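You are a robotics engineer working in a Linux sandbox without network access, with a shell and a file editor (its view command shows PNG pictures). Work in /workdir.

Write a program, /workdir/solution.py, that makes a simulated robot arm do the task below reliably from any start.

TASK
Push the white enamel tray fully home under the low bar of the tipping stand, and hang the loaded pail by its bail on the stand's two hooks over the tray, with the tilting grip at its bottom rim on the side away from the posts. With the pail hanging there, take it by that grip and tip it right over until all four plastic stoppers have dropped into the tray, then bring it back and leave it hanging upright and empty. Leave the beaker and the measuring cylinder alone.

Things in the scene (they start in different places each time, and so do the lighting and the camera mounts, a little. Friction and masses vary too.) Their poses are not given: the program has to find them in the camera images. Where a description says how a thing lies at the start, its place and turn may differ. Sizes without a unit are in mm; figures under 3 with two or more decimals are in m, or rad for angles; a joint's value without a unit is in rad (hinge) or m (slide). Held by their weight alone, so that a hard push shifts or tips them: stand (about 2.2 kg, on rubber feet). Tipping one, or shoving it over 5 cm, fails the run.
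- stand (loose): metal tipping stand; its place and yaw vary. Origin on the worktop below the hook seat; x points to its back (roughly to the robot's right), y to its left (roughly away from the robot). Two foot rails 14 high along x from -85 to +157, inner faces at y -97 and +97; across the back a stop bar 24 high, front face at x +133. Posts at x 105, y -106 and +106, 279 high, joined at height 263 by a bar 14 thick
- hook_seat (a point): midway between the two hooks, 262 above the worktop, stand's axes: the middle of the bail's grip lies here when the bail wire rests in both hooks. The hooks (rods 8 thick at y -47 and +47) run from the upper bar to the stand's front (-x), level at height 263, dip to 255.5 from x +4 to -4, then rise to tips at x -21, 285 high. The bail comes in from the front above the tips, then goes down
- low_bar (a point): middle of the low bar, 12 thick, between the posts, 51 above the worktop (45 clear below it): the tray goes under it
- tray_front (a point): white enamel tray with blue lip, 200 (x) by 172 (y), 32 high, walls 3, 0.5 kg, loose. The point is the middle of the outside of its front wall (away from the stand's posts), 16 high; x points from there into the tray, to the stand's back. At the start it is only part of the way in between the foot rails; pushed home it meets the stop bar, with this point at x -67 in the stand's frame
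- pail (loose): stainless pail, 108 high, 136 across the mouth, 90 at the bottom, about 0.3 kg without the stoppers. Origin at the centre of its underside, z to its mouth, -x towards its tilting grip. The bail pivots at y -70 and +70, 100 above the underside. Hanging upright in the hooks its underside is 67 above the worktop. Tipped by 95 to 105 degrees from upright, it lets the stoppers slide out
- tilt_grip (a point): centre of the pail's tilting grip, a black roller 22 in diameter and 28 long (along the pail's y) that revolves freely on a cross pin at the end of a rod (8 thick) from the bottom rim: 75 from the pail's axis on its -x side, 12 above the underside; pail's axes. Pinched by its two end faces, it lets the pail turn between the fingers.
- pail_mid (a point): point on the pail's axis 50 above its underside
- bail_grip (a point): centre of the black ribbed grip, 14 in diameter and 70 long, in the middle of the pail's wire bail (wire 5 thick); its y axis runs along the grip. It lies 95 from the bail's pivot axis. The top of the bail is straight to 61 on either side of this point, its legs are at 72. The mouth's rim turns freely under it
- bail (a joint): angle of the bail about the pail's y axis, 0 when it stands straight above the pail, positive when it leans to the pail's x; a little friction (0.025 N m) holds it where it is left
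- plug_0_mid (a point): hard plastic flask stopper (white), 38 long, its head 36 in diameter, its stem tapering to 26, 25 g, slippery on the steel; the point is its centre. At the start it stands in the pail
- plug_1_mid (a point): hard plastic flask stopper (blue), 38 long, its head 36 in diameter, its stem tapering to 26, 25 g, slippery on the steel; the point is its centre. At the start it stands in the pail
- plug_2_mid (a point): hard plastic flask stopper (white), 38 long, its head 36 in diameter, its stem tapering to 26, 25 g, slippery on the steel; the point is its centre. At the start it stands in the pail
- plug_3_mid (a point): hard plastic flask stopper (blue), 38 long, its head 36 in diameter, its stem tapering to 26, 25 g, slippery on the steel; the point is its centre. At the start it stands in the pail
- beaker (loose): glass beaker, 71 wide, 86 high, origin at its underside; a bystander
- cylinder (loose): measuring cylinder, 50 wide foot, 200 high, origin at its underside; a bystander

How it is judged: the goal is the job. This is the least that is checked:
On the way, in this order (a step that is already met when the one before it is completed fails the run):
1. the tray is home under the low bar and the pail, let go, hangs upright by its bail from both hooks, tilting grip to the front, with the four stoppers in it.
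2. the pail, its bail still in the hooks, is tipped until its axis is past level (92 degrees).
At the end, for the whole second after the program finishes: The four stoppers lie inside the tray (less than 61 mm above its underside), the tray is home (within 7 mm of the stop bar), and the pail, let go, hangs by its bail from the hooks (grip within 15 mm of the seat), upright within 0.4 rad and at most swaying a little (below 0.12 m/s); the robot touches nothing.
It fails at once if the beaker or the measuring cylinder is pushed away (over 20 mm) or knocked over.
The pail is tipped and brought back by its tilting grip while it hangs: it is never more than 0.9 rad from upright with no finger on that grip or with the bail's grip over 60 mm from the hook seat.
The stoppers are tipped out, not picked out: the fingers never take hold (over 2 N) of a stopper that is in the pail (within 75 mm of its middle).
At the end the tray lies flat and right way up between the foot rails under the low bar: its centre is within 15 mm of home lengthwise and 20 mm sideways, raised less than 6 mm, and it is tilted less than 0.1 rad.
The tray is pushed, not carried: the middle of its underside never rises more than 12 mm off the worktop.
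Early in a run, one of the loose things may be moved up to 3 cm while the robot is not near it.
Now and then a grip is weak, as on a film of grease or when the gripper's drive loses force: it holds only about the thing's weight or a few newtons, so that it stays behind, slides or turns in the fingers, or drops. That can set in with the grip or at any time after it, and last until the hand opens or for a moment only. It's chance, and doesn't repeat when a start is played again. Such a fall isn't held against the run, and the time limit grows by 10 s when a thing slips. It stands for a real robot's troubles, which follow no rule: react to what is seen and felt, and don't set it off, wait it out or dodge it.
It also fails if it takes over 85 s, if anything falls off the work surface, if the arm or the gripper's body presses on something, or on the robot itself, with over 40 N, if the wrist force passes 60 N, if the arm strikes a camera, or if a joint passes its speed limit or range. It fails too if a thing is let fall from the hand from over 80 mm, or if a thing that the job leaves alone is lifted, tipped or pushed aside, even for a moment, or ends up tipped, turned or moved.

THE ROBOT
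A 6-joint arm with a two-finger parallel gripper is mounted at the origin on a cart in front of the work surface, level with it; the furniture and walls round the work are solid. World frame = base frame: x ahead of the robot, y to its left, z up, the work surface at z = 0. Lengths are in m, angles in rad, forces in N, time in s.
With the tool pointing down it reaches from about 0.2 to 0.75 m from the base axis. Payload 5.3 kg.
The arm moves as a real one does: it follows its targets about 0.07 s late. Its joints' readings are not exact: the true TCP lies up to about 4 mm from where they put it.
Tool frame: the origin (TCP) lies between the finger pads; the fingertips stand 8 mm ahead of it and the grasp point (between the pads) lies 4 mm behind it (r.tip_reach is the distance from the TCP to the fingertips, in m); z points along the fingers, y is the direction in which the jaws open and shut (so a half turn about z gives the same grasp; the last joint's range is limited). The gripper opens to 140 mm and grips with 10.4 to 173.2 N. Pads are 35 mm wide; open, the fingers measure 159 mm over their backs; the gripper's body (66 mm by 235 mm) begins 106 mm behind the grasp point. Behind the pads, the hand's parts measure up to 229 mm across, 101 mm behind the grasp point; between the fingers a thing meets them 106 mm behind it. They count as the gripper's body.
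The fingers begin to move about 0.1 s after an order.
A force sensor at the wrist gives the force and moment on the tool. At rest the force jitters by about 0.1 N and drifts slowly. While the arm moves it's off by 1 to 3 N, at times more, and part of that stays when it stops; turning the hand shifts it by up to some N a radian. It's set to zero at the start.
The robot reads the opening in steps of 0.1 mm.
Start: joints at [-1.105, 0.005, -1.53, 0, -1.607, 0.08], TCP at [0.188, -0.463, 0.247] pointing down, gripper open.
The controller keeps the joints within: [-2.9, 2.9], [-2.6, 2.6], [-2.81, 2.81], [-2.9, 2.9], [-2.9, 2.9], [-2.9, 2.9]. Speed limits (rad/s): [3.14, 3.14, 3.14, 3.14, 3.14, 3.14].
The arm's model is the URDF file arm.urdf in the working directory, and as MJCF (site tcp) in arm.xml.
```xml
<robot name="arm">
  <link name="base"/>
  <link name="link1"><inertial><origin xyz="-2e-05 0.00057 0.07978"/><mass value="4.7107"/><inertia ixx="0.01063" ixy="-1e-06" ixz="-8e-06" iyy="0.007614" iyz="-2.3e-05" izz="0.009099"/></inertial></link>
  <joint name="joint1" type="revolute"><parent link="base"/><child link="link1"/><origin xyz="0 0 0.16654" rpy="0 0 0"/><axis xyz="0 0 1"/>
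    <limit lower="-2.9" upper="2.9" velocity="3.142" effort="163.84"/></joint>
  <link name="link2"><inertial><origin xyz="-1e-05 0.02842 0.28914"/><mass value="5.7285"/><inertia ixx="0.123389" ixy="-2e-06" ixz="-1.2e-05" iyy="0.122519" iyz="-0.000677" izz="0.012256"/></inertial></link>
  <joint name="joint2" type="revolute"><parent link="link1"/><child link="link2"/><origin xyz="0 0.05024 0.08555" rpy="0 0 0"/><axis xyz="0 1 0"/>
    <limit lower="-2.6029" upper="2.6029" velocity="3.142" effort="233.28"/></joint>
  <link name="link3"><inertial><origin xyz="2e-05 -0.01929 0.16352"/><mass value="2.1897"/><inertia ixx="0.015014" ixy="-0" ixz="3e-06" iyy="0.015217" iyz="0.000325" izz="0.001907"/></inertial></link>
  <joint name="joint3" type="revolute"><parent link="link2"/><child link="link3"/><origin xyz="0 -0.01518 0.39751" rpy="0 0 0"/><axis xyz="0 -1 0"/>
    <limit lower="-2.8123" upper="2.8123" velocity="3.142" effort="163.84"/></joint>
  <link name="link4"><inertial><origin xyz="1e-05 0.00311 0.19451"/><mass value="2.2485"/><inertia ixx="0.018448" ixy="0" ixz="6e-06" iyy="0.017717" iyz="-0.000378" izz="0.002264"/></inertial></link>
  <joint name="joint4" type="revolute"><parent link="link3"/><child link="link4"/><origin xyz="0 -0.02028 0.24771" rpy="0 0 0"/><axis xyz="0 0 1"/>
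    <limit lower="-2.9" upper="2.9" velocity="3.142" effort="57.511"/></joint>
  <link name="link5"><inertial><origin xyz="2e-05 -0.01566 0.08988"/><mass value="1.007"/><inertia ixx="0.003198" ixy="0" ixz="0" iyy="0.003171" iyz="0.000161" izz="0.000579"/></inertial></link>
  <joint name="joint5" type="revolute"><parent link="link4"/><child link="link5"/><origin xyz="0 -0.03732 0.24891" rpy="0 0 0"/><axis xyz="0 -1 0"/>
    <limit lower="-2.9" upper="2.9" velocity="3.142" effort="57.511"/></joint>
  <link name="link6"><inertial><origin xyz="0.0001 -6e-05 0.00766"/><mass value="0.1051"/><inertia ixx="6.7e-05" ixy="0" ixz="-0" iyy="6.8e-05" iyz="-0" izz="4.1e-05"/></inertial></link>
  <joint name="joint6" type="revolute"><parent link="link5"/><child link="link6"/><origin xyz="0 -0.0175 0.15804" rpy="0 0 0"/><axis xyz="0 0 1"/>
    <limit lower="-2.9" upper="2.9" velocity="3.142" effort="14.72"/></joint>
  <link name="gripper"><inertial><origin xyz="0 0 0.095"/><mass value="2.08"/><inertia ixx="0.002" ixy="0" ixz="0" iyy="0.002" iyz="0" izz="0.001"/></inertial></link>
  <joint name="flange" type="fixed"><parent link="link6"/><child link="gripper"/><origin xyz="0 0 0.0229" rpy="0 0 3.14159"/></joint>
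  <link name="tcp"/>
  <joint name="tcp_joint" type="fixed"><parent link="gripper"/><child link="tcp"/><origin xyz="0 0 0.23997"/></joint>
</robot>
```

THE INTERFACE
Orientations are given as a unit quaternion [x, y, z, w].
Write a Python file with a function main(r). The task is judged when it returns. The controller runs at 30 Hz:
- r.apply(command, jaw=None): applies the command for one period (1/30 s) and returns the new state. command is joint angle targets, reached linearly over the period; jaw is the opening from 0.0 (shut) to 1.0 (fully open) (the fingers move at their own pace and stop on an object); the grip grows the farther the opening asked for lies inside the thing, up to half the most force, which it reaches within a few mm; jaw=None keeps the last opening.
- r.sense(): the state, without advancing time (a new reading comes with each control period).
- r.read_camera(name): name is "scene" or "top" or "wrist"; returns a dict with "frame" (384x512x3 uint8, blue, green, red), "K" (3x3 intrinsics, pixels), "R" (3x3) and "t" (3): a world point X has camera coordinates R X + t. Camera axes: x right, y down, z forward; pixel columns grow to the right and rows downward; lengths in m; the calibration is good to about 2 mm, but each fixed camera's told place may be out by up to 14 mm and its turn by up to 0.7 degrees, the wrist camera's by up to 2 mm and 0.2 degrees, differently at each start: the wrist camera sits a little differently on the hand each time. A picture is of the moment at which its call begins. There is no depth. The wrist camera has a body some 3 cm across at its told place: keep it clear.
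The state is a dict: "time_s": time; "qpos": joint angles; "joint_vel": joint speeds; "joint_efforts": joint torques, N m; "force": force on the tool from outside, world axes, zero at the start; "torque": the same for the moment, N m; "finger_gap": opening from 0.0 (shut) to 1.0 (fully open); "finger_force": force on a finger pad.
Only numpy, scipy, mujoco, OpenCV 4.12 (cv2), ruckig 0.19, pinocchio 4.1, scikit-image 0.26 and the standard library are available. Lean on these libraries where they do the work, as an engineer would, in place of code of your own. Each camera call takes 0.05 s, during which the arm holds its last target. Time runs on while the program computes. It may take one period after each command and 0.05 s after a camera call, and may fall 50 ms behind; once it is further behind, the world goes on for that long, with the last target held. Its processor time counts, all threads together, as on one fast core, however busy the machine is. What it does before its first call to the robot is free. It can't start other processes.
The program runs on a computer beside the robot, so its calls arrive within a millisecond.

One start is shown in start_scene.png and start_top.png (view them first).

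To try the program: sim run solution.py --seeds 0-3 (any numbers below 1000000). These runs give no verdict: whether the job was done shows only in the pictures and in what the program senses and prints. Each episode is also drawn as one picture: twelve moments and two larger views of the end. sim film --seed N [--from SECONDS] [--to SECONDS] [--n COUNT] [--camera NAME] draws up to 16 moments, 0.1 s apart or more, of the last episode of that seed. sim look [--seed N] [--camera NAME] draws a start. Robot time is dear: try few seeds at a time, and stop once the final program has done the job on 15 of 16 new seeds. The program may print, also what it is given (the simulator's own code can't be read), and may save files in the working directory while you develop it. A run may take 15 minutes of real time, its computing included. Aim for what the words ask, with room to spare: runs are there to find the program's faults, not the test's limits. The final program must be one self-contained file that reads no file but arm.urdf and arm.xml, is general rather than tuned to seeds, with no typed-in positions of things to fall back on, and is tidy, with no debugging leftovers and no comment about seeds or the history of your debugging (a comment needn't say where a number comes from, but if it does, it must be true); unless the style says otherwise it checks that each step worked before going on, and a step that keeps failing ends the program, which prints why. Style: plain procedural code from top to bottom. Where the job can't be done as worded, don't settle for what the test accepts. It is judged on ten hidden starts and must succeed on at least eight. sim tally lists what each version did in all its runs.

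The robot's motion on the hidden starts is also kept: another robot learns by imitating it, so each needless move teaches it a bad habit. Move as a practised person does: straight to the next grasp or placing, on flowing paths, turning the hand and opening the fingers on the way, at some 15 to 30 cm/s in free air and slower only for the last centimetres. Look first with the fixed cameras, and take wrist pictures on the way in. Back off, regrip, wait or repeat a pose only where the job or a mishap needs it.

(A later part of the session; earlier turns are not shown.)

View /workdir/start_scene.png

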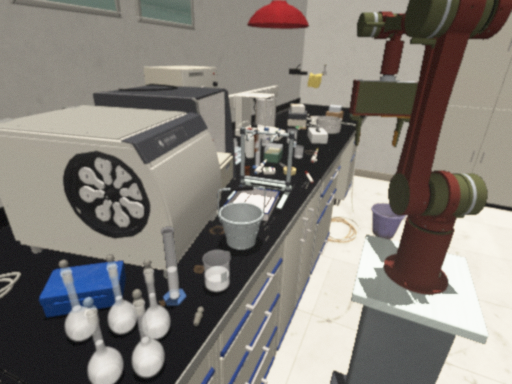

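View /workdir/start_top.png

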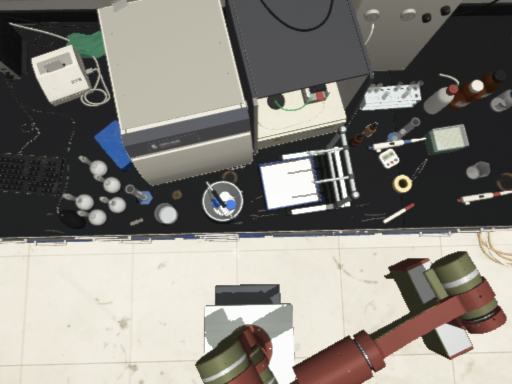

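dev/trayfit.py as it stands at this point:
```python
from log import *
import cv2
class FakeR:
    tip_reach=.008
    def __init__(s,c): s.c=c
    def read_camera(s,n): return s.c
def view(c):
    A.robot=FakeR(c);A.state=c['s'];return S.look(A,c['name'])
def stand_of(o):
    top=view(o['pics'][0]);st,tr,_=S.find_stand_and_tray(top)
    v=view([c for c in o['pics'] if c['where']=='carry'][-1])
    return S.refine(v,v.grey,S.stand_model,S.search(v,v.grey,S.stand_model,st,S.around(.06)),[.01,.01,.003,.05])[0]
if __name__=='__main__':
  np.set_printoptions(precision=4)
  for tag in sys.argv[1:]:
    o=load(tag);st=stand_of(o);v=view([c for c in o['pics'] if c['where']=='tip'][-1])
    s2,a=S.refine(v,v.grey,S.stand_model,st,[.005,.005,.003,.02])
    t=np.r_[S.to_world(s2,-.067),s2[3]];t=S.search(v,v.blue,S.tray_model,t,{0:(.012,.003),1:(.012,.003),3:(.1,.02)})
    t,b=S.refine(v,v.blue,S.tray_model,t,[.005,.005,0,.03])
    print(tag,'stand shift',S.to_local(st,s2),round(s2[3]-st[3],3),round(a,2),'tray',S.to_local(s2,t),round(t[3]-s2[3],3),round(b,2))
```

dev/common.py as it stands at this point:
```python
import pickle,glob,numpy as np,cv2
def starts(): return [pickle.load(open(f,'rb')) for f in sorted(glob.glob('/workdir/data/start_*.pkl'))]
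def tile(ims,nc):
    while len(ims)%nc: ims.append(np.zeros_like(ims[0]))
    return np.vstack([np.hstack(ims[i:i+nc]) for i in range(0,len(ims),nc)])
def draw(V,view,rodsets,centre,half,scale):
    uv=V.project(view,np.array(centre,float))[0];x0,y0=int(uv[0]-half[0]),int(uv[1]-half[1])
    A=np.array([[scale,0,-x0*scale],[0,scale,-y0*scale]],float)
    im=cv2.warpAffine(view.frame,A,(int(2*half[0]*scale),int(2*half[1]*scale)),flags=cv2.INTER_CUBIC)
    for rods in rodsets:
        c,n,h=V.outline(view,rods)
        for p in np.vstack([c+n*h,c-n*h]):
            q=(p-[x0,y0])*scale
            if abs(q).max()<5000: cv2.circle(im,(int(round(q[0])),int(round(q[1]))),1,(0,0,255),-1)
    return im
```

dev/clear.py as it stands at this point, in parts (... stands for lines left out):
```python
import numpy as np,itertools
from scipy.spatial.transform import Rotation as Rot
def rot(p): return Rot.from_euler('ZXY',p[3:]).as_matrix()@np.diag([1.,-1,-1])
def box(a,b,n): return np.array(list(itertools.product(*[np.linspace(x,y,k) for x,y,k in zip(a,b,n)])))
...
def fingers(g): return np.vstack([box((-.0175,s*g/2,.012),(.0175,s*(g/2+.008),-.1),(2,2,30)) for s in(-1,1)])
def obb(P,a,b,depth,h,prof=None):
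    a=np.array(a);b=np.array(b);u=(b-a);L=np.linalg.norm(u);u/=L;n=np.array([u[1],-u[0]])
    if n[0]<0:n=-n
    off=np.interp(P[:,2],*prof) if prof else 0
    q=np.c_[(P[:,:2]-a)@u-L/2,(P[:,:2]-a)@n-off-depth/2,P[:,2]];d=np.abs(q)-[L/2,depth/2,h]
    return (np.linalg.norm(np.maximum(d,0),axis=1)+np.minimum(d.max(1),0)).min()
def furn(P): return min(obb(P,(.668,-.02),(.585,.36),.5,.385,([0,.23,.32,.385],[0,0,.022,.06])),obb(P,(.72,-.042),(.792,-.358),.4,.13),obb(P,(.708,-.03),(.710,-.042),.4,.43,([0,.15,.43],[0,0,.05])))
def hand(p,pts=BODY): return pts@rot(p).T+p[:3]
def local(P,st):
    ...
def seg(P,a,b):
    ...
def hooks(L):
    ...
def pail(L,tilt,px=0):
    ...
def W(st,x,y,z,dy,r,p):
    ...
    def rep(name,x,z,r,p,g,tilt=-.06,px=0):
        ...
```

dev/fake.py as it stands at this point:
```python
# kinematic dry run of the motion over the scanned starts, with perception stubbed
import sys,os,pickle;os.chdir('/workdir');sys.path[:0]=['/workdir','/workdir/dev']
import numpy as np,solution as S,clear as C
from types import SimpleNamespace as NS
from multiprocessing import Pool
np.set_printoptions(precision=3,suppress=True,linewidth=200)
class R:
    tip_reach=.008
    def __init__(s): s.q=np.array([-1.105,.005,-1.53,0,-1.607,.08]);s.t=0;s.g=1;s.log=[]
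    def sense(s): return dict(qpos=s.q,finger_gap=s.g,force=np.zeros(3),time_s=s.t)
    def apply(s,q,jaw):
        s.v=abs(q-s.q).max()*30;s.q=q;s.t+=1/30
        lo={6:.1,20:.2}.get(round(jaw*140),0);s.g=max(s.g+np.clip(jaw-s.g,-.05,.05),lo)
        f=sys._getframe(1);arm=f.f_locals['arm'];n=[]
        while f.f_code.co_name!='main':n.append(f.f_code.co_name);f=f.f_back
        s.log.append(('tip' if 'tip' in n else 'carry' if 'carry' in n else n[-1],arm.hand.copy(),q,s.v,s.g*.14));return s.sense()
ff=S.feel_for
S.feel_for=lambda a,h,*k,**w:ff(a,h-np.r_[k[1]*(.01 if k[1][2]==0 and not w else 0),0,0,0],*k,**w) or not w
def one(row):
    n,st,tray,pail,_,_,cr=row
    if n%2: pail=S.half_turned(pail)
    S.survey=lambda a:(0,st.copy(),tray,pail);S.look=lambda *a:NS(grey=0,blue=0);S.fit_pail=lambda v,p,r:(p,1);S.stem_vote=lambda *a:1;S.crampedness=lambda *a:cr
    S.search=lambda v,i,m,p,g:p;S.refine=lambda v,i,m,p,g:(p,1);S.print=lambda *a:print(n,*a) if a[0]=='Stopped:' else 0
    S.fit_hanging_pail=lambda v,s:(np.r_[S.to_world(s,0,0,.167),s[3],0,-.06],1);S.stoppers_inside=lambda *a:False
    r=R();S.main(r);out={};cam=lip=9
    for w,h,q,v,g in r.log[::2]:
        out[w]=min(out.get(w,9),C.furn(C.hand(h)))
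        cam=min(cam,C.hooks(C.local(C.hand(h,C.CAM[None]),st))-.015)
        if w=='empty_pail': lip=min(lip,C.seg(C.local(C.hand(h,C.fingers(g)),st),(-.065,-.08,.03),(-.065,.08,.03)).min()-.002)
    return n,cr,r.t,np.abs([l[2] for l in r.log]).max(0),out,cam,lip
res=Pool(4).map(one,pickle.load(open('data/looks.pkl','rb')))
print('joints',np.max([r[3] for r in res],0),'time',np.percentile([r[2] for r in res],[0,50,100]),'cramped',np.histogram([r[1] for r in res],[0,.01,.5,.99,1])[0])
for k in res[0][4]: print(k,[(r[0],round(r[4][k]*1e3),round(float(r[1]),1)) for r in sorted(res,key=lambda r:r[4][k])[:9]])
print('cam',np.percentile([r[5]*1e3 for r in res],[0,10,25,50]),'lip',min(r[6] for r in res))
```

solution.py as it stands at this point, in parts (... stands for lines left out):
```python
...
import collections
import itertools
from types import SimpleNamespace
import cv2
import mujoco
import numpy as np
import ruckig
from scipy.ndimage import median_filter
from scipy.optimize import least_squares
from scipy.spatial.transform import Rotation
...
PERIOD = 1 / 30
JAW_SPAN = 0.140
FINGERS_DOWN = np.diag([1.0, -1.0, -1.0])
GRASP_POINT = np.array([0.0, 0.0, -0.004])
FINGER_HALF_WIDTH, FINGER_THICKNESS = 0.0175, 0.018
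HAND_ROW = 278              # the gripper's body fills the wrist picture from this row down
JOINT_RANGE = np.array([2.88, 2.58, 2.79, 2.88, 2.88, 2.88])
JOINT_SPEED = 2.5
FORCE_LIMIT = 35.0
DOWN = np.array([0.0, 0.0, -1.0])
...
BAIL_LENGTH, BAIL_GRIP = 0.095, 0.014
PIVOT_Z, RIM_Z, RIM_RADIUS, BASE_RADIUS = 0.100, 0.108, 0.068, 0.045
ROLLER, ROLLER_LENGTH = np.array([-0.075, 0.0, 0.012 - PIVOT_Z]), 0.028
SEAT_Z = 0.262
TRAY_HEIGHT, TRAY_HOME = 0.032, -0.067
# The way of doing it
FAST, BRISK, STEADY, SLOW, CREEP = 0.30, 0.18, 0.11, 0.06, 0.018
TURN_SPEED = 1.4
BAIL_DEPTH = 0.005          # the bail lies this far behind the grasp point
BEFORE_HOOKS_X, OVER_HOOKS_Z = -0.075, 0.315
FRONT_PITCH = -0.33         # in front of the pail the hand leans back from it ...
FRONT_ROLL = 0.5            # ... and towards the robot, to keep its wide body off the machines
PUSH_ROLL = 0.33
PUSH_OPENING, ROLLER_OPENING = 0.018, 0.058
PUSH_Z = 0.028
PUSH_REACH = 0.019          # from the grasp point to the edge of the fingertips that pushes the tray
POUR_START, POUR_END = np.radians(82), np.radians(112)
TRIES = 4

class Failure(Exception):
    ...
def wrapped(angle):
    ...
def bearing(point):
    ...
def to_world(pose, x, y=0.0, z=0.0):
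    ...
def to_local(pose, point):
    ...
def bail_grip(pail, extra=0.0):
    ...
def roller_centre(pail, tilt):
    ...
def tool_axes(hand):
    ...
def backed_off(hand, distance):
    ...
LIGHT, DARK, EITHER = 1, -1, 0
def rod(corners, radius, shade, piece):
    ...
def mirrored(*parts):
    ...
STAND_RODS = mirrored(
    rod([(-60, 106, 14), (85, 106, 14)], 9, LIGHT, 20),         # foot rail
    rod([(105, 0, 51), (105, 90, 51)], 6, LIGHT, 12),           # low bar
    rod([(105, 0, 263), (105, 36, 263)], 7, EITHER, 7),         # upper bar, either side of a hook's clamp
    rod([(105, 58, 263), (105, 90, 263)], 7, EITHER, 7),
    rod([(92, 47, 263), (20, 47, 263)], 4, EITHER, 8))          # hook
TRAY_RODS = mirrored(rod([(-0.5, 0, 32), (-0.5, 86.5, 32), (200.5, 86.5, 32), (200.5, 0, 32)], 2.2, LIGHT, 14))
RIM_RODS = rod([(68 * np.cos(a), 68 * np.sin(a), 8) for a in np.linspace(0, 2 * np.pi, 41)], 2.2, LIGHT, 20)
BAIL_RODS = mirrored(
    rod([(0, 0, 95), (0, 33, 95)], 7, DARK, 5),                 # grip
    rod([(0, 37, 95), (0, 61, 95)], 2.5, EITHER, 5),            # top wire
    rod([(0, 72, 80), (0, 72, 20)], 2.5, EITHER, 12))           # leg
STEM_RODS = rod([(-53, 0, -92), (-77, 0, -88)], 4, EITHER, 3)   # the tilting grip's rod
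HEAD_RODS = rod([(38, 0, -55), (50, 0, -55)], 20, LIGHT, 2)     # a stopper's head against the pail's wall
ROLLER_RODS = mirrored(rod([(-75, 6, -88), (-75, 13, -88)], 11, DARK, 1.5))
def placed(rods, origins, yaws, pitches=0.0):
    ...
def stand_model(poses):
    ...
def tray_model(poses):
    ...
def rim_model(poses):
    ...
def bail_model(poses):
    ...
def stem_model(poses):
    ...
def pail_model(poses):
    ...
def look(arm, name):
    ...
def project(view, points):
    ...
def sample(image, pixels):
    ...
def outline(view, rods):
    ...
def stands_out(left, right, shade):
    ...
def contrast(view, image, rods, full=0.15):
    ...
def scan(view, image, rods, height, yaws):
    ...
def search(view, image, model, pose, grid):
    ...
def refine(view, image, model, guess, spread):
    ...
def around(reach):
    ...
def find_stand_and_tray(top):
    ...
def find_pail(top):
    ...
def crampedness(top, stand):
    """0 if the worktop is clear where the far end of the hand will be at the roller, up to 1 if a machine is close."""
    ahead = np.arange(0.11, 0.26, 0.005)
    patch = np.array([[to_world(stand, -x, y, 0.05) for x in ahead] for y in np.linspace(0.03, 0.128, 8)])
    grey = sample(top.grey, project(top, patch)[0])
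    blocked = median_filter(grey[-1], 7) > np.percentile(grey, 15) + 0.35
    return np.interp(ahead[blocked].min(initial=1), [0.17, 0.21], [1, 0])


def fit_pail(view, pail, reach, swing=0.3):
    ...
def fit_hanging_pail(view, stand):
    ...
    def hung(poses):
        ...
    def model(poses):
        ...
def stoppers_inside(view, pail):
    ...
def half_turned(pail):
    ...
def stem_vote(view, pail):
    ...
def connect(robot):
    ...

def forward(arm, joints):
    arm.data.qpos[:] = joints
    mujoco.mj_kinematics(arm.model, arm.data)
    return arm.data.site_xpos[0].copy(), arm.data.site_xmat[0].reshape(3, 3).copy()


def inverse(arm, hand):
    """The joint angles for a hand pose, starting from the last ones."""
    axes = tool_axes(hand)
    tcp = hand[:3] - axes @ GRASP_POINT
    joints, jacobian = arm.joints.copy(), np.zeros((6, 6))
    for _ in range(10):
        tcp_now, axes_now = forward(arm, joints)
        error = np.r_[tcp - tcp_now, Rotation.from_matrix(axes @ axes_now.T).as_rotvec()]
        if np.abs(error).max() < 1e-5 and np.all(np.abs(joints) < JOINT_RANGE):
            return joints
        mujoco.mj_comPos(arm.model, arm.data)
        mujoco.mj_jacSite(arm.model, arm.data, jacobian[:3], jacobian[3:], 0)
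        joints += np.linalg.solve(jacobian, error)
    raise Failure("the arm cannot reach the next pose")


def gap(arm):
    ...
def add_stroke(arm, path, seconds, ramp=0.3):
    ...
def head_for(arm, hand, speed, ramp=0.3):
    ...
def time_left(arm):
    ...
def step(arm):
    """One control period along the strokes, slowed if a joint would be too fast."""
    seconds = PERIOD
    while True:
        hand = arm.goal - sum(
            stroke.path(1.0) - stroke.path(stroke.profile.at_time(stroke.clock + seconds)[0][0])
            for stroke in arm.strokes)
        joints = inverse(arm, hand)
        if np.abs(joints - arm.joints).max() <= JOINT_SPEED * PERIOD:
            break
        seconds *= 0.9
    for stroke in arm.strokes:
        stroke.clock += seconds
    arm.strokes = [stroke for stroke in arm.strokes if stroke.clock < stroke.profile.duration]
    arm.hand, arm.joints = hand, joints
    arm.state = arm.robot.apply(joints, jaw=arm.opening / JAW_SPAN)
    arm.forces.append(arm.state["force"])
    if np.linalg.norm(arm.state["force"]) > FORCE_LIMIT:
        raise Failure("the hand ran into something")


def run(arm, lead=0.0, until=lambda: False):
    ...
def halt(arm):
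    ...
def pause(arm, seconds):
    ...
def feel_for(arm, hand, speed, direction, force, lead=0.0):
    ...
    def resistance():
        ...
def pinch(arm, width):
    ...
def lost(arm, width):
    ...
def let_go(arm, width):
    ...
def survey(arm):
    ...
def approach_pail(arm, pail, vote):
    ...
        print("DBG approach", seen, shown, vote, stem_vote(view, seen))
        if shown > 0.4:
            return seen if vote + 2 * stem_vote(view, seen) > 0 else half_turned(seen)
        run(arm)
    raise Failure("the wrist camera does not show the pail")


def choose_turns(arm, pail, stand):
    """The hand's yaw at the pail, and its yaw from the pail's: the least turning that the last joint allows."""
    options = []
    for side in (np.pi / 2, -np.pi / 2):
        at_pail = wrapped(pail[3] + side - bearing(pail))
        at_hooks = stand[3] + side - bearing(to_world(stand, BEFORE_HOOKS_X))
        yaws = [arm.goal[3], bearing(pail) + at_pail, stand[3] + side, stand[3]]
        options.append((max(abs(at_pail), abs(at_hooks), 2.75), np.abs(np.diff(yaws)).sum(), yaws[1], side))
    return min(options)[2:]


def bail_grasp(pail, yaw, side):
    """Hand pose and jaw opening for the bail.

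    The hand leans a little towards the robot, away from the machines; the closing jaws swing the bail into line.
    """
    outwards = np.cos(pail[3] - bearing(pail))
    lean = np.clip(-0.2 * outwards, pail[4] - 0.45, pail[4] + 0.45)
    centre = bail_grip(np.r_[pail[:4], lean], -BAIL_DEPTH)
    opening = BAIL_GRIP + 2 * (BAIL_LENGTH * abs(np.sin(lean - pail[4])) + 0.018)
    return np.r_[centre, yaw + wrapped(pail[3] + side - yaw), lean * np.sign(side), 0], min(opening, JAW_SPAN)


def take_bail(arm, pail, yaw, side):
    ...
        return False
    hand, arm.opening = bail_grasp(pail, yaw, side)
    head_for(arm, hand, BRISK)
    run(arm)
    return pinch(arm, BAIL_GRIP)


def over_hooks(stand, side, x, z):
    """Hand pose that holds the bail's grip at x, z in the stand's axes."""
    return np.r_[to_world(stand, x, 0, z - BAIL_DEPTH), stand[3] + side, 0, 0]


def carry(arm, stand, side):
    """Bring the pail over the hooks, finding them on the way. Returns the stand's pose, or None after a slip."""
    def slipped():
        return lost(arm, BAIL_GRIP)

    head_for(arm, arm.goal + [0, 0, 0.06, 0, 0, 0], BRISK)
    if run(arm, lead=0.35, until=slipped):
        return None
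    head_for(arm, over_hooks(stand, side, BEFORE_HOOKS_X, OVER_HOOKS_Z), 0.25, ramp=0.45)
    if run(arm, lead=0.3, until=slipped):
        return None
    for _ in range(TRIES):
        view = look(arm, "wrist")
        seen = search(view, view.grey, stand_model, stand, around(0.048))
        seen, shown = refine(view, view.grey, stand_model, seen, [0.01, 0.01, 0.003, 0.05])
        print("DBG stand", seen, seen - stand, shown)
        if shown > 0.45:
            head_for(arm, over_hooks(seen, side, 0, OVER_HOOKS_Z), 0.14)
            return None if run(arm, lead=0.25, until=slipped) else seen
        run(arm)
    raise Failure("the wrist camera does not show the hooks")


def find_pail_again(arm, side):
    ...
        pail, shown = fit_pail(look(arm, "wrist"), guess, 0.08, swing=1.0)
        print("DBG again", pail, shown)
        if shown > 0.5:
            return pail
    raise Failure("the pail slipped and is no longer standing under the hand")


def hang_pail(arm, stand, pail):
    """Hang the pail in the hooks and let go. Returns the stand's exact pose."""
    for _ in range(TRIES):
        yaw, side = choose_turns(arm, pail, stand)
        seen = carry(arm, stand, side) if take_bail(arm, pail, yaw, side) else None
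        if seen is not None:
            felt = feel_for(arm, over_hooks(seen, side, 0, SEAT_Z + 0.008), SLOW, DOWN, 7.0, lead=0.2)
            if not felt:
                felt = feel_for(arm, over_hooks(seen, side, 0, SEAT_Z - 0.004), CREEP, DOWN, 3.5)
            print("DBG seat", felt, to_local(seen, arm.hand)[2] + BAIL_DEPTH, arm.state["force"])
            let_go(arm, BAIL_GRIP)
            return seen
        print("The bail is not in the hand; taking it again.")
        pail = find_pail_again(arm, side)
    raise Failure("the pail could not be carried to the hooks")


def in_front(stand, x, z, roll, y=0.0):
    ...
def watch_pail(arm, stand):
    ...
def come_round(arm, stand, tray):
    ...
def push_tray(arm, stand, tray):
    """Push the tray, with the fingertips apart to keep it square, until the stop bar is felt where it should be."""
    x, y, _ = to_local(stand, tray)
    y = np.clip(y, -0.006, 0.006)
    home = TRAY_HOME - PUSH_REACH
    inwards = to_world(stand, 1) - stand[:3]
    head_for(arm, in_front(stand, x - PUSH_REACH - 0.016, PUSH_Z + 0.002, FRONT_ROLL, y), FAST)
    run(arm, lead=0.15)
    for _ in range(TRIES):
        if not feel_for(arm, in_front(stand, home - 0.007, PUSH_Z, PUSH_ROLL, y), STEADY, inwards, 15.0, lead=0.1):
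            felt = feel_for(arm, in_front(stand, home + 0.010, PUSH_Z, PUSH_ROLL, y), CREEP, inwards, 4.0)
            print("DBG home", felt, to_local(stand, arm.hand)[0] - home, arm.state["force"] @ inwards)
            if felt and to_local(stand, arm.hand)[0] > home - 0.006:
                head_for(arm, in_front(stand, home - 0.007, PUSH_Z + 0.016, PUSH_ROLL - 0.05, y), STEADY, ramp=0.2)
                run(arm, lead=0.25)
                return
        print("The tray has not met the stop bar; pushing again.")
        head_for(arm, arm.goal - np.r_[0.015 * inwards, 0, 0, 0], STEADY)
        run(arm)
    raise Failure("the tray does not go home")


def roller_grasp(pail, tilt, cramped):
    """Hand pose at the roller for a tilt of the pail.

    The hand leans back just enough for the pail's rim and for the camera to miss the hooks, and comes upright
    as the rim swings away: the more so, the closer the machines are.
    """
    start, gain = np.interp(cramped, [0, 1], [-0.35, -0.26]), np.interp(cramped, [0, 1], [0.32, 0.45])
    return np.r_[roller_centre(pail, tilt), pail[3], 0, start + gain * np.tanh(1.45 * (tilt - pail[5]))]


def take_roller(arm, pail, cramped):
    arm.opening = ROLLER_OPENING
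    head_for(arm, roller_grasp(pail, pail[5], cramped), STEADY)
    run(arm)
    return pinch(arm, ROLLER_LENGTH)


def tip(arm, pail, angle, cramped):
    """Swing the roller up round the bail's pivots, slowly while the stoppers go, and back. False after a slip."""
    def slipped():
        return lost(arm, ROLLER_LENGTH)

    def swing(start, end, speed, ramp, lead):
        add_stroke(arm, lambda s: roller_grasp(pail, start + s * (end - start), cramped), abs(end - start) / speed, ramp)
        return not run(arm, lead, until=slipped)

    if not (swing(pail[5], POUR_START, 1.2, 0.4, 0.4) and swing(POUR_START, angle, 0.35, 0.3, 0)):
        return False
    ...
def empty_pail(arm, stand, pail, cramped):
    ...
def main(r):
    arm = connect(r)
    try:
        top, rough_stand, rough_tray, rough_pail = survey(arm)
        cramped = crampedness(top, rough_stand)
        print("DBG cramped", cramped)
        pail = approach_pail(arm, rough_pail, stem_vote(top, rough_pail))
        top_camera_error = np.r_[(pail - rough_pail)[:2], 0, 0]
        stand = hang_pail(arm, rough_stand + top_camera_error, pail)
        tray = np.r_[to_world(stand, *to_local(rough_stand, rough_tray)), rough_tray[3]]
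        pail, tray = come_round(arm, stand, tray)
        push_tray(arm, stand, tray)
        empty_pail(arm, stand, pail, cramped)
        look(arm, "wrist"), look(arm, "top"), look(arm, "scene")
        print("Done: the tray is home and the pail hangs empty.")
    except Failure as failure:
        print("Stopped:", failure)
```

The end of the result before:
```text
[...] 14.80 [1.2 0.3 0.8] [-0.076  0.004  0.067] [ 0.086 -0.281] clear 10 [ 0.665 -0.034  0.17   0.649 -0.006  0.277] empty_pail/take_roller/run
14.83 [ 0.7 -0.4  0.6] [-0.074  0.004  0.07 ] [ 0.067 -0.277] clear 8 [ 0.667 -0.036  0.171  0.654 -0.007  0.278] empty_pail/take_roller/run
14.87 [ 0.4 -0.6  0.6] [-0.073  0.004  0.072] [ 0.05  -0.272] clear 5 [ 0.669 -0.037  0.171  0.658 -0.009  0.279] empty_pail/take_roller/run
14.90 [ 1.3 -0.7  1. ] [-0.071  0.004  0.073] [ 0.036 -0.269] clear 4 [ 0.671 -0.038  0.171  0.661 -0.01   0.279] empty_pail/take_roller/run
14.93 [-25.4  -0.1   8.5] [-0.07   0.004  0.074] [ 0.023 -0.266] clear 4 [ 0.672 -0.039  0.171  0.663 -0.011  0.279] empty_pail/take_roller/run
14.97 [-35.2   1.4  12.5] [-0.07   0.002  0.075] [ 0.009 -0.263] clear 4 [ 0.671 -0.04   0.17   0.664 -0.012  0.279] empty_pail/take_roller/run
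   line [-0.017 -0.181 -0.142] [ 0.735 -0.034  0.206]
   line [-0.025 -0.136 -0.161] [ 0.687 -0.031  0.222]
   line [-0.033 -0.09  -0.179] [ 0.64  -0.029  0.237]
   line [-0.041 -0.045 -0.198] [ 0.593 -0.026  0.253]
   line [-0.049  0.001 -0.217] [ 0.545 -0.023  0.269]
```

```bash
cd /workdir; cat > dev/probe.py <<'E'
import sys;sys.path.insert(0,'/workdir')
import numpy as np,solution as S
def main(r):
    a=S.connect(r);a.opening=0;P=-1.0
    go=lambda x,y,z,v=.25:(S.head_for(a,np.array([x,y,z,0.21,0,P]),v),S.run(a))
    S.head_for(a,np.array([.4,-.25,.42,-.5,0,-.5]),.3);S.run(a,.3);go(.6,0,.4)
    n=np.array([.978,.208,0])
    for y,z in((0,.37),(0,.33),(0,.29),(0,.25),(-.030,.25),(-.036,.25),(-.042,.25),(-.05,.25),(-.036,.31)):
        c=np.array([.669-.213*(y+.02),y,z]);go(*(c-.028*n),.15);S.pause(a,.3)
        felt=S.feel_for(a,np.r_[c+(.03 if y==0 else .008)*n,.21,0,P],.02,n,3.0)
        p,R=S.forward(a,a.state['qpos']);print(y,z,felt,'tip corner',(p+R@[.0175,0,.008]).round(4),a.state['force'].round(1))
        go(*(c-.028*n),.15)
E
sim run dev/probe.py --seeds 151
```

```text
seed 151: stopped at 9.00 s: the program stopped with an error, or used up its computing time (9.0 s)
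  peaks (forces smoothed over 0.04 s; joint_speed as a share of its limit): {'wrist_N': 28.68, 'joint_speed': 0.27}
  printed:
    Traceback (most recent call last):
      File "/workdir/dev/probe.py", line 10, in main
        felt=S.feel_for(a,np.r_[c+(.03 if y==0 else .008)*n,.21,0,P],.02,n,3.0)
      File "/workdir/solution.py", line 489, in feel_for
        pause(arm, 2 * PERIOD)
        ~~~~~^^^^^^^^^^^^^^^^^
      File "/workdir/solution.py", line 476, in pause
        step(arm)
        ~~~~^^^^^
      File "/workdir/solution.py", line 458, in step
        raise Failure("the hand ran into something")
    solution.Failure: the hand ran into something
    0 0.37 True tip corner [ 0.6628 -0.0018  0.3789] [-24.4  -6.9   6.2]
    0 0.33 True tip corner [ 0.6631 -0.0012  0.3349] [-28.2  -6.1   5. ]
seed 151 drawn, picture: /workdir/pics/film_38_151.png
1 run
```

```bash
cd /workdir; cat > dev/probe.py <<'E'
import sys;sys.path.insert(0,'/workdir')
import numpy as np,solution as S
def main(r):
    S.FORCE_LIMIT=50
    a=S.connect(r);a.opening=0;P=-1.0
    go=lambda c,v=.25:(S.head_for(a,np.r_[c,0.21,0,P],v),S.run(a))
    S.head_for(a,np.array([.4,-.25,.42,-.5,0,-.5]),.3);S.run(a,.3)
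    n=np.array([.978,.208,0]);side=np.array([-.208,.978,0])
    def probe(name,start,d,L):
        go(start,.15);S.pause(a,.4)
        felt=S.feel_for(a,np.r_[start+L*d,.21,0,P],.008,d,2.5)
        p,R=S.forward(a,a.state['qpos']);print(name,felt,[(p+R@[x,0,.008]).round(4) for x in(.0175,-.0175)],a.state['force'].round(1))
        go(start,.1)
    c=np.array([.667,-.02,.27]);go(c-.06*n-.04*side)
    go(c-.03*n-.035*side);probe('side',c-.006*n-.035*side,side,.035)
    go(c-.05*n-.035*side);go(c-.05*n+[0,0,.16]);probe('top',c+.004*n+.03*side+[0,0,.165],np.array([0,0,-1.]),.045)
E
sim run dev/probe.py --seeds 151
```

```text
seed 151: ran (17.7 s)
  peaks (forces smoothed over 0.04 s; joint_speed as a share of its limit): {'wrist_N': 4.75, 'joint_speed': 0.51}
  printed:
    side True [array([ 0.6831, -0.0309,  0.2783]), array([ 0.6646, -0.0349,  0.2488])] [ 2.5 -4.2 -1.3]
    top True [array([0.6839, 0.0142, 0.4128]), array([0.6655, 0.0103, 0.3833])] [-2.  -0.1  3.6]
seed 151 drawn, picture: /workdir/pics/film_39_151.png
1 run
```

```bash
cd /workdir; sed -i 's/obb(P,(.668,-.02),(.585,.36),.5,.385,(\[0,.23,.32,.385\],\[0,0,.022,.06\]))/obb(P,(.669,-.028),(.5845,.36),.5,.388)/; s/,.4,.43,(\[0,.15,.43\],\[0,0,.05\]))/,.4,.43)/; s/obb(P,(.72,-.042),(.792,-.358),.4,.13)/obb(P,(.706,-.03),(.785,-.38),.4,.43)/' dev/clear.py
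python3 - <<'E'
s=open('solution.py').read()
def rep(a,b,n=1):
    global s
    assert s.count(a)==n,(a,s.count(a));s=s.replace(a,b)
a=s.index('def inverse');b=s.index('def gap')
s=s[:a]+'''def inverse(arm, hand, joints):
    """The joint angles for a hand pose, found from nearby ones; None if they are out of range."""
    axes = tool_axes(hand)
    tcp = hand[:3] - axes @ GRASP_POINT
    joints, jacobian = joints.copy(), np.zeros((6, 6))
    for _ in range(20):
        tcp_now, axes_now = forward(arm, joints)
        error = np.r_[tcp - tcp_now, Rotation.from_matrix(axes @ axes_now.T).as_rotvec()]
        if np.abs(error).max() < 1e-5:
            return joints if np.all(np.abs(joints) < JOINT_RANGE) else None
        mujoco.mj_comPos(arm.model, arm.data)
        mujoco.mj_jacSite(arm.model, arm.data, jacobian[:3], jacobian[3:], 0)
        joints += np.linalg.solve(jacobian, error)
    return None


def last_joint(arm, hand):
    """How far the last joint is turned, either way, in a pose with the fingers about down."""
    joints = inverse(arm, hand, np.r_[bearing(hand), arm.joints[1:3], 0, arm.joints[4], bearing(hand) - hand[3]])
    return np.inf if joints is None else abs(joints[5])


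'''+s[b:]
rep('''        joints = inverse(arm, hand)
''','''        joints = inverse(arm, hand, arm.joints)
        if joints is None:
            raise Failure("the arm cannot reach the next pose")
''')
a=s.index('def choose_turns');b=s.index('def bail_grasp')
s=s[:a]+'''def choose_turns(arm, pail, stand):
    """The hand's yaw at the pail, and its yaw from the pail's: the least turning that the last joint allows."""
    options = []
    for side in (np.pi / 2, -np.pi / 2):
        yaw = bearing(pail) + wrapped(pail[3] + side - bearing(pail))
        poses = bail_grasp(pail, yaw, side)[0], over_hooks(stand, side, BEFORE_HOOKS_X, OVER_HOOKS_Z)
        strain = max(2.78, *(last_joint(arm, hand) for hand in poses))
        options.append((strain, np.abs(np.diff([arm.goal[3], yaw, stand[3] + side, stand[3]])).sum(), yaw, side))
    return min(options)[2:]


'''+s[b:]
open('solution.py','w').write(s)
E
cd dev; sed -i "s/for r in sorted(res,key=lambda r:r\[4\]\[k\])\[:9\]/for r in sorted([r for r in res if k in r[4]],key=lambda r:r[4][k])[:14]/" fake.py; python3 fake.py
```

```text
joints [1.105 0.602 2.548 0.766 1.833 2.84 ] time [20.133 22.    24.267] cramped [89  7  8 16]
approach_pail [(128, 116, 0.0), (146, 118, 0.1), (132, 120, 0.0), (216, 122, 0.0), (191, 126, 1.0), (173, 127, 0.9), (207, 128, 0.0), (201, 128, 0.0), (149, 130, 0.0), (196, 131, 0.0), (179, 131, 0.0), (203, 131, 0.4), (162, 132, 0.0), (208, 133, 0.0)]
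hang_pail [(179, 18, 0.0), (173, 24, 0.9), (110, 28, 0.9), (120, 31, 1.0), (101, 33, 0.0), (132, 33, 0.0), (105, 34, 0.0), (207, 35, 0.0), (109, 41, 0.4), (189, 42, 0.0), (188, 43, 0.0), (122, 43, 0.0), (130, 43, 0.0), (154, 44, 1.0)]
carry [(159, -12, 0.1), (191, -9, 1.0), (133, -6, 0.0), (132, -1, 0.0), (146, 2, 0.1), (110, 4, 0.9), (171, 7, 1.0), (149, 9, 0.0), (120, 9, 1.0), (201, 10, 0.0), (179, 12, 0.0), (199, 12, 0.7), (215, 12, 1.0), (147, 12, 0.0)]
come_round [(191, 22, 1.0), (209, 22, 1.0), (172, 25, 1.0), (197, 26, 0.6), (215, 30, 1.0), (157, 30, 1.0), (199, 32, 0.7), (134, 35, 1.0), (180, 37, 0.9), (140, 37, 1.0), (115, 40, 1.0), (100, 40, 0.0), (171, 40, 1.0), (112, 40, 1.0)]
push_tray [(209, -1, 1.0), (157, 5, 1.0), (199, 8, 0.7), (215, 14, 1.0), (140, 17, 1.0), (112, 19, 1.0), (171, 21, 1.0), (100, 23, 0.0), (115, 24, 1.0), (110, 25, 0.9), (134, 25, 1.0), (187, 26, 0.7), (164, 27, 1.0), (191, 34, 1.0)]
empty_pail [(157, -22, 1.0), (140, -15, 1.0), (209, -14, 1.0), (100, -11, 0.0), (115, -11, 1.0), (171, -10, 1.0), (106, -4, 1.0), (164, -1, 1.0), (112, -1, 1.0), (172, 0, 1.0), (191, 0, 1.0), (197, 2, 0.6), (199, 4, 0.7), (120, 4, 1.0)]
tip [(140, -14, 1.0), (157, -13, 1.0), (115, -11, 1.0), (171, -10, 1.0), (209, -5, 1.0), (106, -4, 1.0), (164, -1, 1.0), (172, 0, 1.0), (191, 0, 1.0), (100, 1, 0.0), (120, 4, 1.0), (141, 5, 1.0), (206, 5, 1.0), (173, 6, 0.9)]
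cam [ 6.313  6.381 20.775 23.082] lip 0.0030689801007077805
```

```bash
cd /workdir/dev; python3 trayfit.py 21465183200; cat > hangy.py <<'E'
from trayfit import *
np.set_printoptions(precision=1)
for f in sorted(glob.glob('/workdir/data/run_*'))[1:]:
    o=pickle.load(open(f,'rb'))
    if not [c for c in o['pics'] if c['where']=='carry']: continue
    st=stand_of(o);c=[c for c in o['pics'] if c['where']=='carry'][-1];v=view(c)
    p,R=S.forward(A,c['s']['qpos']);g=p+R@[0,0,-.009];yaw=np.arctan2(R[1,0],R[0,0]);side=np.sign(S.wrapped(yaw-st[3]))
    guess=np.r_[g-[0,0,.095],yaw-side*np.pi/2,0,-.05]
    q,sh=S.refine(v,v.grey,S.pail_model,guess,[.003,.003,.004,0,.05,.1]);inh=S.to_local(np.r_[g,guess[3]],S.bail_grip(q))*1e3
    msg=''
    t=[c for c in o['pics'] if c['where']=='tip']
    if t:
        v=view(t[-1]);s2,a=S.refine(v,v.grey,S.stand_model,st,[.005,.005,.003,.02])
        # ends of the black grip along its axis
        ys=np.arange(-.045,.045,.00025);P=np.array([S.to_world(s2,0,y,.262) for y in ys]);gr=S.sample(v.grey,S.project(v,P[None])[0])[0]
        dark=ys[gr<(np.median(gr)+np.median(gr[np.abs(ys)>.04]))/2];msg='grip centre %.1f len %.1f'%((dark.min()+dark.max())*500,(dark.max()-dark.min())*1e3)
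    print(f[-9:-4],'side',side,'in hand',inh,round(sh,2),q[4:]*100,msg)
E
python3 hangy.py
python3 - <<'E'
from common import *
rows={r[0]:r for r in pickle.load(open('/workdir/data/looks.pkl','rb'))}
for n in(100,197,199,112):print(n,rows[n][1],rows[n][-1])
cv2.imwrite('/tmp/a.png',tile([cv2.resize(cv2.imread('/workdir/data/looks/%d.png'%n)[125:215,215:345],None,fx=6,fy=6,interpolation=cv2.INTER_CUBIC) for n in(100,199)],2))
E
```

View /tmp/a.png

```text
21465183200 stand shift [0.0004 0.002  0.0003] -0.0 0.48 tray [-0.0691 -0.0081  0.    ] 0.019 0.42
29741 side 1.0 in hand [-0.7  0.5 -1.1] 0.6 [-0.1 -7.7] grip centre 2.8 len 70.5
38570 side 1.0 in hand [-1.5  0.7 -0.7] 0.53 [ -0.2 -21.2] grip centre 4.4 len 70.8
28765 side 1.0 in hand [-0.8 -0.   0.2] 0.67 [ -1.5 -10.8] grip centre -10.7 len 68.5
37710 side -1.0 in hand [ 1.4  1.4 -1.5] 0.59 [ 0.8 -5.3] grip centre 4.5 len 70.5
16841 side 1.0 in hand [-0.8 -0.3  0.2] 0.54 [-1.9 -7.1] grip centre 0.1 len 70.8
95627 side 1.0 in hand [-1.9  0.3  0.4] 0.55 [-2.7 -7. ] grip centre 0.3 len 70.5
12462 side 1.0 in hand [-2.1  1.5 -0.7] 0.61 [ -0.8 -24.1] grip centre -1.6 len 77.3
21413 side 1.0 in hand [-2.7 -0.4 -1.1] 0.7 [-2.3 -8.4] 
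42397 side 1.0 in hand [-2.7 -0.4 -1.1] 0.7 [-2.2 -9.5] 
95936 side 1.0 in hand [-1.7 -0.1 -0.8] 0.72 [-1.4 -6.6] 
83200 side 1.0 in hand [-0.8 -1.4 -2.8] 0.61 [-2.  -3.6] grip centre 1.3 len 71.0
100 [ 0.59576036 -0.21569727  0.         -1.4243945 ] 0.0
197 [ 0.59127198 -0.22040463  0.         -1.39733978] 0.6249999999999988
199 [ 0.61174877 -0.22406868  0.         -1.40176078] 0.7499999999999989
112 [ 0.58898001 -0.20410871  0.         -1.4477061 ] 1.0
```

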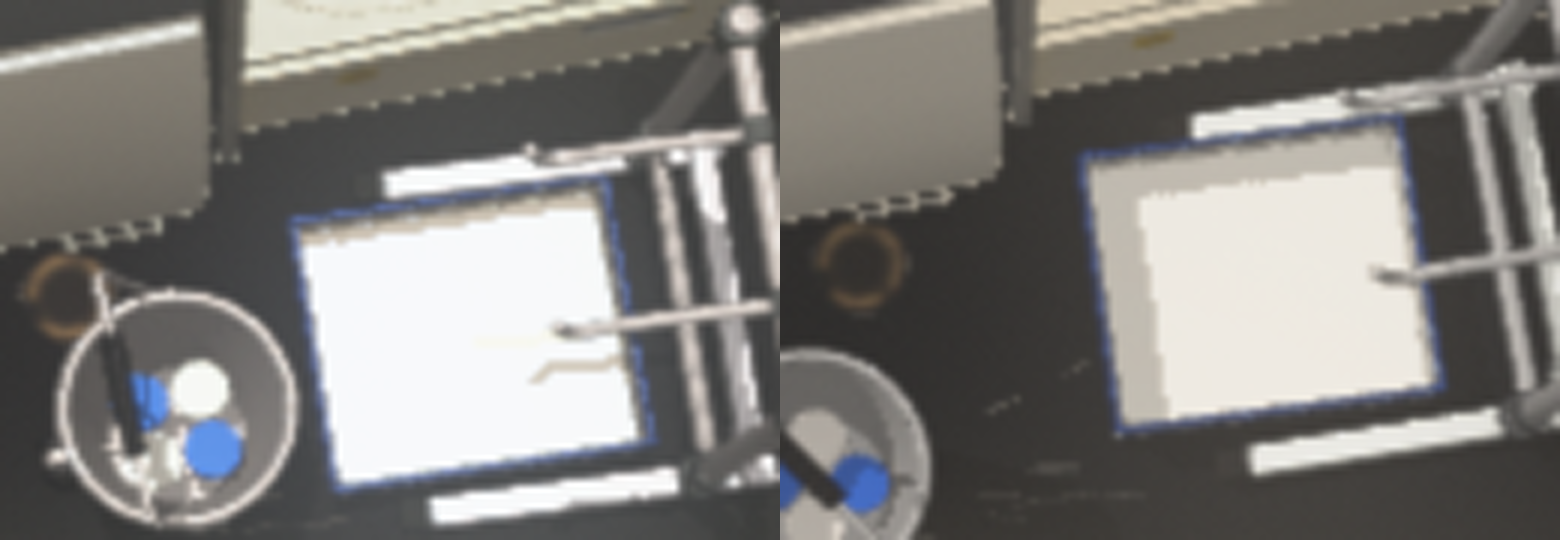

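```bash
cd /workdir/dev; cat > opt.py <<'E'
from clear import *
import pickle
S=[r for r in pickle.load(open('/workdir/data/looks.pkl','rb')) if r[1][1]>-.228]
def pose(th,b0,gain,rate,e,sh,lam,y,t0=-.06):
    R=Rot.from_euler('y',th).apply([-.075,0,-.088]);px=lam*np.sin(np.pi*np.clip((th-t0)/1.7,0,1))**2;p=b0+gain*np.tanh(rate*(th-t0))
    off=Rot.from_euler('y',p).apply([-e,0,sh]);return np.array([R[0]+px+off[0],y,R[2]+.167+off[2],0,0,p]),px
def ev(b0,gain,rate,e,sh,lam,y):
    cam=body=fing=9;back=0;F=np.full(len(S),9.)
    for th in np.r_[np.linspace(-.06,.6,10),np.linspace(.7,1.95,7)]:
        h,px=pose(th,b0,gain,rate,e,sh,lam,y);c=hand(h,CAM[None]);B=hand(h);sy=np.array([0,y,0])
        cam=min(cam,min(hooks(c),pail(c-sy,th,px))-.015);body=min(body,hooks(B),pail(B-sy,th,px));fing=min(fing,pail(hand(h,fingers(.028))-sy,th,px))
        back=min(back,B[(B[:,2]<.388)&(B[:,1]>.08),0].min(initial=0))
        F=np.minimum(F,[furn(hand(W(r[1],h[0],y+.003,h[2],0,0,h[5]))) for r in S])
    print((b0,gain,rate,e,sh,lam,y),'cam %.1f body %.1f fing %.1f back %.0f'%(cam*1e3,body*1e3,fing*1e3,back*1e3),np.sort(F*1e3)[:16].round());return F
F=ev(-.35,.32,1.45,0,0,0,0)
pickle.dump({r[0]:f for r,f in zip(S,F)},open('/tmp/comfy.pkl','wb'))
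for a in [(-.26,.45,1.45,0,0,0,0),(-.26,.45,1.45,0,0,0,-.005),(-.2,.4,1.45,.004,.003,0,-.005),(-.17,.4,1.2,.007,.003,0,-.005),(-.17,.4,1.2,.007,.003,.012,-.005),(-.17,.35,1.2,.007,.003,.015,-.005),(-.15,.35,1.2,.008,.003,.015,-.005),(-.2,.4,1.2,.003,.003,.015,-.005),(-.2,.4,1.2,.002,.003,.02,-.006)]: ev(*a)
E
python3 opt.py
```

```text
(-0.35, 0.32, 1.45, 0, 0, 0, 0) cam 23.1 body 11.2 fing 7.5 back -175 [-27. -20. -18. -14. -13.  -9.  -8.  -5.  -3.  -2.  -0.   1.   1.   1.
   1.   1.]
(-0.26, 0.45, 1.45, 0, 0, 0, 0) cam 6.4 body 5.8 fing 7.2 back -158 [-17. -14. -13. -13.  -5.  -4.  -4.  -3.  -2.   1.   2.   3.   3.   6.
   6.   8.]
(-0.26, 0.45, 1.45, 0, 0, 0, -0.005) cam 10.9 body 5.8 fing 7.2 back -158 [-13. -12.  -9.  -8.  -5.  -2.   1.   2.   2.   6.   7.   7.   8.   9.
  11.  11.]
(-0.2, 0.4, 1.45, 0.004, 0.003, 0, -0.005) cam 9.4 body 7.6 fing 5.7 back -150 [-12.  -9.  -8.  -5.   2.   2.   2.   3.   4.   6.   7.  11.  11.  12.
  12.  16.]
(-0.17, 0.4, 1.2, 0.007, 0.003, 0, -0.005) cam 8.9 body 7.0 fing 5.8 back -146 [-12.  -8.  -7.  -2.   2.   2.   4.   6.   6.   7.   8.  12.  12.  13.
  15.  16.]
(-0.17, 0.4, 1.2, 0.007, 0.003, 0.012, -0.005) cam 8.9 body 7.0 fing 5.8 back -146 [-12.  -8.  -7.  -2.   2.   2.   4.   6.   6.   7.   8.  12.  12.  13.
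  15.  16.]
(-0.17, 0.35, 1.2, 0.007, 0.003, 0.015, -0.005) cam 9.0 body 7.0 fing 5.8 back -146 [-12.  -8.  -7.  -2.   2.   2.   4.   6.   6.   7.   8.  12.  12.  13.
  15.  16.]
(-0.15, 0.35, 1.2, 0.008, 0.003, 0.015, -0.005) cam 8.1 body 6.8 fing 4.9 back -143 [-8. -8. -4.  1.  2.  2.  6.  6.  7.  8. 10. 12. 13. 16. 16. 17.]
(-0.2, 0.4, 1.2, 0.003, 0.003, 0.015, -0.005) cam 9.5 body 7.8 fing 4.8 back -149 [-12.  -9.  -8.  -4.   2.   2.   2.   3.   5.   6.   7.  11.  11.  12.
  12.  16.]
(-0.2, 0.4, 1.2, 0.002, 0.003, 0.02, -0.006) cam 10.2 body 8.0 fing 3.8 back -148 [-11.  -8.  -7.  -3.   3.   3.   4.   4.   6.   7.   9.  13.  13.  13.
  14.  17.]
```

```bash
cd /workdir; python3 - <<'E'
s=open('solution.py').read()
def rep(a,b,n=1):
    global s
    assert s.count(a)==n,(a,s.count(a));s=s.replace(a,b)
a=s.index('def roller_grasp');b=s.index('def tip(')
s=s[:a]+'''def roller_grasp(pail, tilt, cramped):
    """Hand pose at the roller for a tilt of the pail.

    The hand leans back from the pail's rim and comes upright as the rim swings away. Where it is cramped it stands
    steeper, and passes the rim by holding the roller nearer the front edge of the pads.
    """
    pitch = -0.35 + 0.18 * cramped + (0.35 + 0.05 * cramped) * np.tanh(1.2 * (tilt - pail[5]))
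    shift = Rotation.from_euler("ZY", [pail[3], pitch]).apply([-0.007 * cramped, 0, 0.003 * cramped])
    return np.r_[roller_centre(pail, tilt) + shift, pail[3], 0, pitch]


def take_roller(arm, pail, cramped):
    """Straddle the roller, giving up the lean towards the robot last, and pinch it. True if it is held."""
    hand = roller_grasp(pail, pail[5], cramped)
    arm.opening = ROLLER_OPENING
    head_for(arm, hand + [0, 0, 0, 0, 0.15, 0], STEADY)
    run(arm, lead=0.4)
    add_stroke(arm, lambda s: s * np.array([0, 0, 0, 0, -0.15, 0]), 0.2 + 0.5 * cramped)
    run(arm)
    return pinch(arm, ROLLER_LENGTH)


'''+s[b:]
rep('''def over_hooks(stand, side, x, z):
    """Hand pose that holds the bail's grip at x, z in the stand's axes."""
    return np.r_[to_world(stand, x, 0, z - BAIL_DEPTH)''','''def over_hooks(stand, side, x, y, z):
    """Hand pose that holds the bail's grip at a point in the stand's axes."""
    return np.r_[to_world(stand, x, y, z - BAIL_DEPTH)''')
rep('BEFORE_HOOKS_X, OVER_HOOKS_Z)','BEFORE_HOOKS_X, 0, OVER_HOOKS_Z)',2)
rep('def carry(arm, stand, side):','def carry(arm, stand, side, y):')
rep('over_hooks(seen, side, 0, ','over_hooks(seen, side, 0, y, ',3)
rep('carry(arm, stand, side) if','carry(arm, stand, side, y) if')
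rep('''def hang_pail(arm, stand, pail):
    """Hang the pail in the hooks and let go. Returns the stand's exact pose."""
''','''def hang_pail(arm, stand, pail, cramped):
    """Hang the pail in the hooks, a little towards the robot if it is cramped. Returns the stand's exact pose."""
    y = -0.005 * cramped
''')
rep('top_camera_error, pail)','top_camera_error, pail, cramped)')
rep('''arm.goal + [0, 0, 0.06, 0, 0, 0], BRISK)
    if run(arm, lead=0.35, until=slipped):''','''arm.goal + [0, 0, 0.1, 0, 0, 0], BRISK)
    if run(arm, lead=0.55, until=slipped):''')
rep('np.clip(y, -0.006, 0.006)','np.clip(y, -0.005, 0.001)')
rep('PUSH_ROLL = 0.33','PUSH_ROLL = 0.36')
rep('PUSH_ROLL - 0.05, y)','PUSH_ROLL, y)')
rep('np.percentile(grey, 15) + 0.35','np.percentile(grey, 15) + 0.22')
rep('np.linspace(0.03, 0.128, 8)','np.linspace(0.07, 0.13, 8)')
rep('[0.17, 0.21], [1, 0]','[0.17, 0.205], [1, 0]')
open('solution.py','w').write(s)
E
cd dev; sed -i 's/S.to_world(s,0,0,.167)/S.to_world(s,0,.003-.005*cr,.167)/; s/C.local(C.hand(h,C.CAM\[None\]),st))/C.local(C.hand(h,C.CAM[None]),st)-[0,.003,0])/' fake.py; python3 looks.py >/dev/null; python3 fake.py; python3 - <<'E'
import pickle
F=pickle.load(open('/tmp/comfy.pkl','rb'));rows=pickle.load(open('/workdir/data/looks.pkl','rb'))
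print([(r[0],round(1e3*F.get(r[0],.099)),round(float(r[-1]),1)) for r in sorted(rows,key=lambda r:F.get(r[0],.099)) if r[-1]>0 or F.get(r[0],1)<.02])
E
```

```text
joints [1.105 0.603 2.546 0.766 1.841 2.84 ] time [20.467 22.283 24.933] cramped [85  9  7 19]
approach_pail [(128, 116, 0.0), (146, 118, 0.1), (132, 120, 0.0), (216, 122, 0.0), (191, 126, 1.0), (173, 127, 1.0), (207, 128, 0.0), (201, 128, 0.0), (149, 130, 0.0), (196, 131, 0.0), (179, 131, 0.0), (203, 131, 1.0), (162, 132, 0.0), (208, 133, 0.0)]
hang_pail [(179, 18, 0.0), (173, 24, 1.0), (110, 28, 0.9), (120, 31, 1.0), (101, 33, 0.0), (132, 33, 0.0), (105, 34, 0.0), (207, 35, 0.0), (109, 41, 0.3), (189, 42, 0.0), (188, 43, 0.0), (122, 43, 0.0), (130, 43, 0.0), (154, 44, 1.0)]
carry [(191, 7, 1.0), (159, 8, 0.1), (133, 8, 0.0), (146, 16, 0.1), (149, 16, 0.0), (132, 16, 0.0), (179, 18, 0.0), (201, 19, 0.0), (110, 20, 0.9), (147, 22, 0.0), (139, 22, 0.0), (171, 22, 1.0), (219, 22, 0.0), (120, 22, 1.0)]
come_round [(209, 23, 1.0), (191, 23, 1.0), (172, 26, 1.0), (197, 27, 0.7), (215, 30, 1.0), (157, 31, 1.0), (199, 32, 1.0), (134, 35, 0.4), (180, 37, 0.9), (140, 39, 1.0), (112, 40, 1.0), (100, 42, 0.9), (115, 42, 1.0), (159, 42, 0.1)]
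push_tray [(209, 5, 1.0), (157, 14, 1.0), (199, 15, 1.0), (215, 17, 1.0), (112, 22, 1.0), (140, 24, 1.0), (100, 26, 0.9), (134, 26, 0.4), (171, 28, 1.0), (115, 31, 1.0), (187, 31, 0.7), (110, 32, 0.9), (164, 37, 1.0), (197, 39, 0.7)]
empty_pail [(140, -12, 1.0), (115, -9, 1.0), (171, -8, 1.0), (157, -8, 1.0), (209, 0, 1.0), (106, 1, 1.0), (164, 1, 1.0), (172, 2, 1.0), (191, 2, 1.0), (120, 6, 1.0), (141, 7, 1.0), (173, 9, 1.0), (206, 10, 1.0), (134, 11, 0.4)]
tip [(140, -12, 1.0), (171, -8, 1.0), (115, -7, 1.0), (157, -2, 1.0), (172, 2, 1.0), (191, 2, 1.0), (164, 4, 1.0), (120, 6, 1.0), (209, 6, 1.0), (106, 7, 1.0), (141, 8, 1.0), (199, 12, 1.0), (134, 12, 0.4), (215, 12, 1.0)]
cam [ 8.917  8.924 17.046 23.173] lip 0.0021457197142419823
[(157, -27, 1.0), (209, -20, 1.0), (140, -18, 1.0), (115, -14, 1.0), (171, -13, 1.0), (112, -9, 1.0), (106, -8, 1.0), (164, -5, 1.0), (172, -3, 1.0), (191, -2, 1.0), (110, 0, 0.9), (120, 1, 1.0), (206, 1, 1.0), (100, 1, 0.9), (180, 1, 0.9), (197, 1, 0.7), (141, 1, 1.0), (173, 3, 1.0), (187, 4, 0.7), (215, 4, 1.0), (199, 5, 1.0), (156, 9, 0.6), (154, 10, 1.0), (144, 12, 1.0), (203, 16, 1.0), (143, 16, 0.1), (195, 18, 0.4), (104, 99, 0.3), (108, 99, 0.4), (109, 99, 0.3), (134, 99, 0.4), (146, 99, 0.1), (155, 99, 0.1), (159, 99, 0.1), (200, 99, 0.6)]
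```

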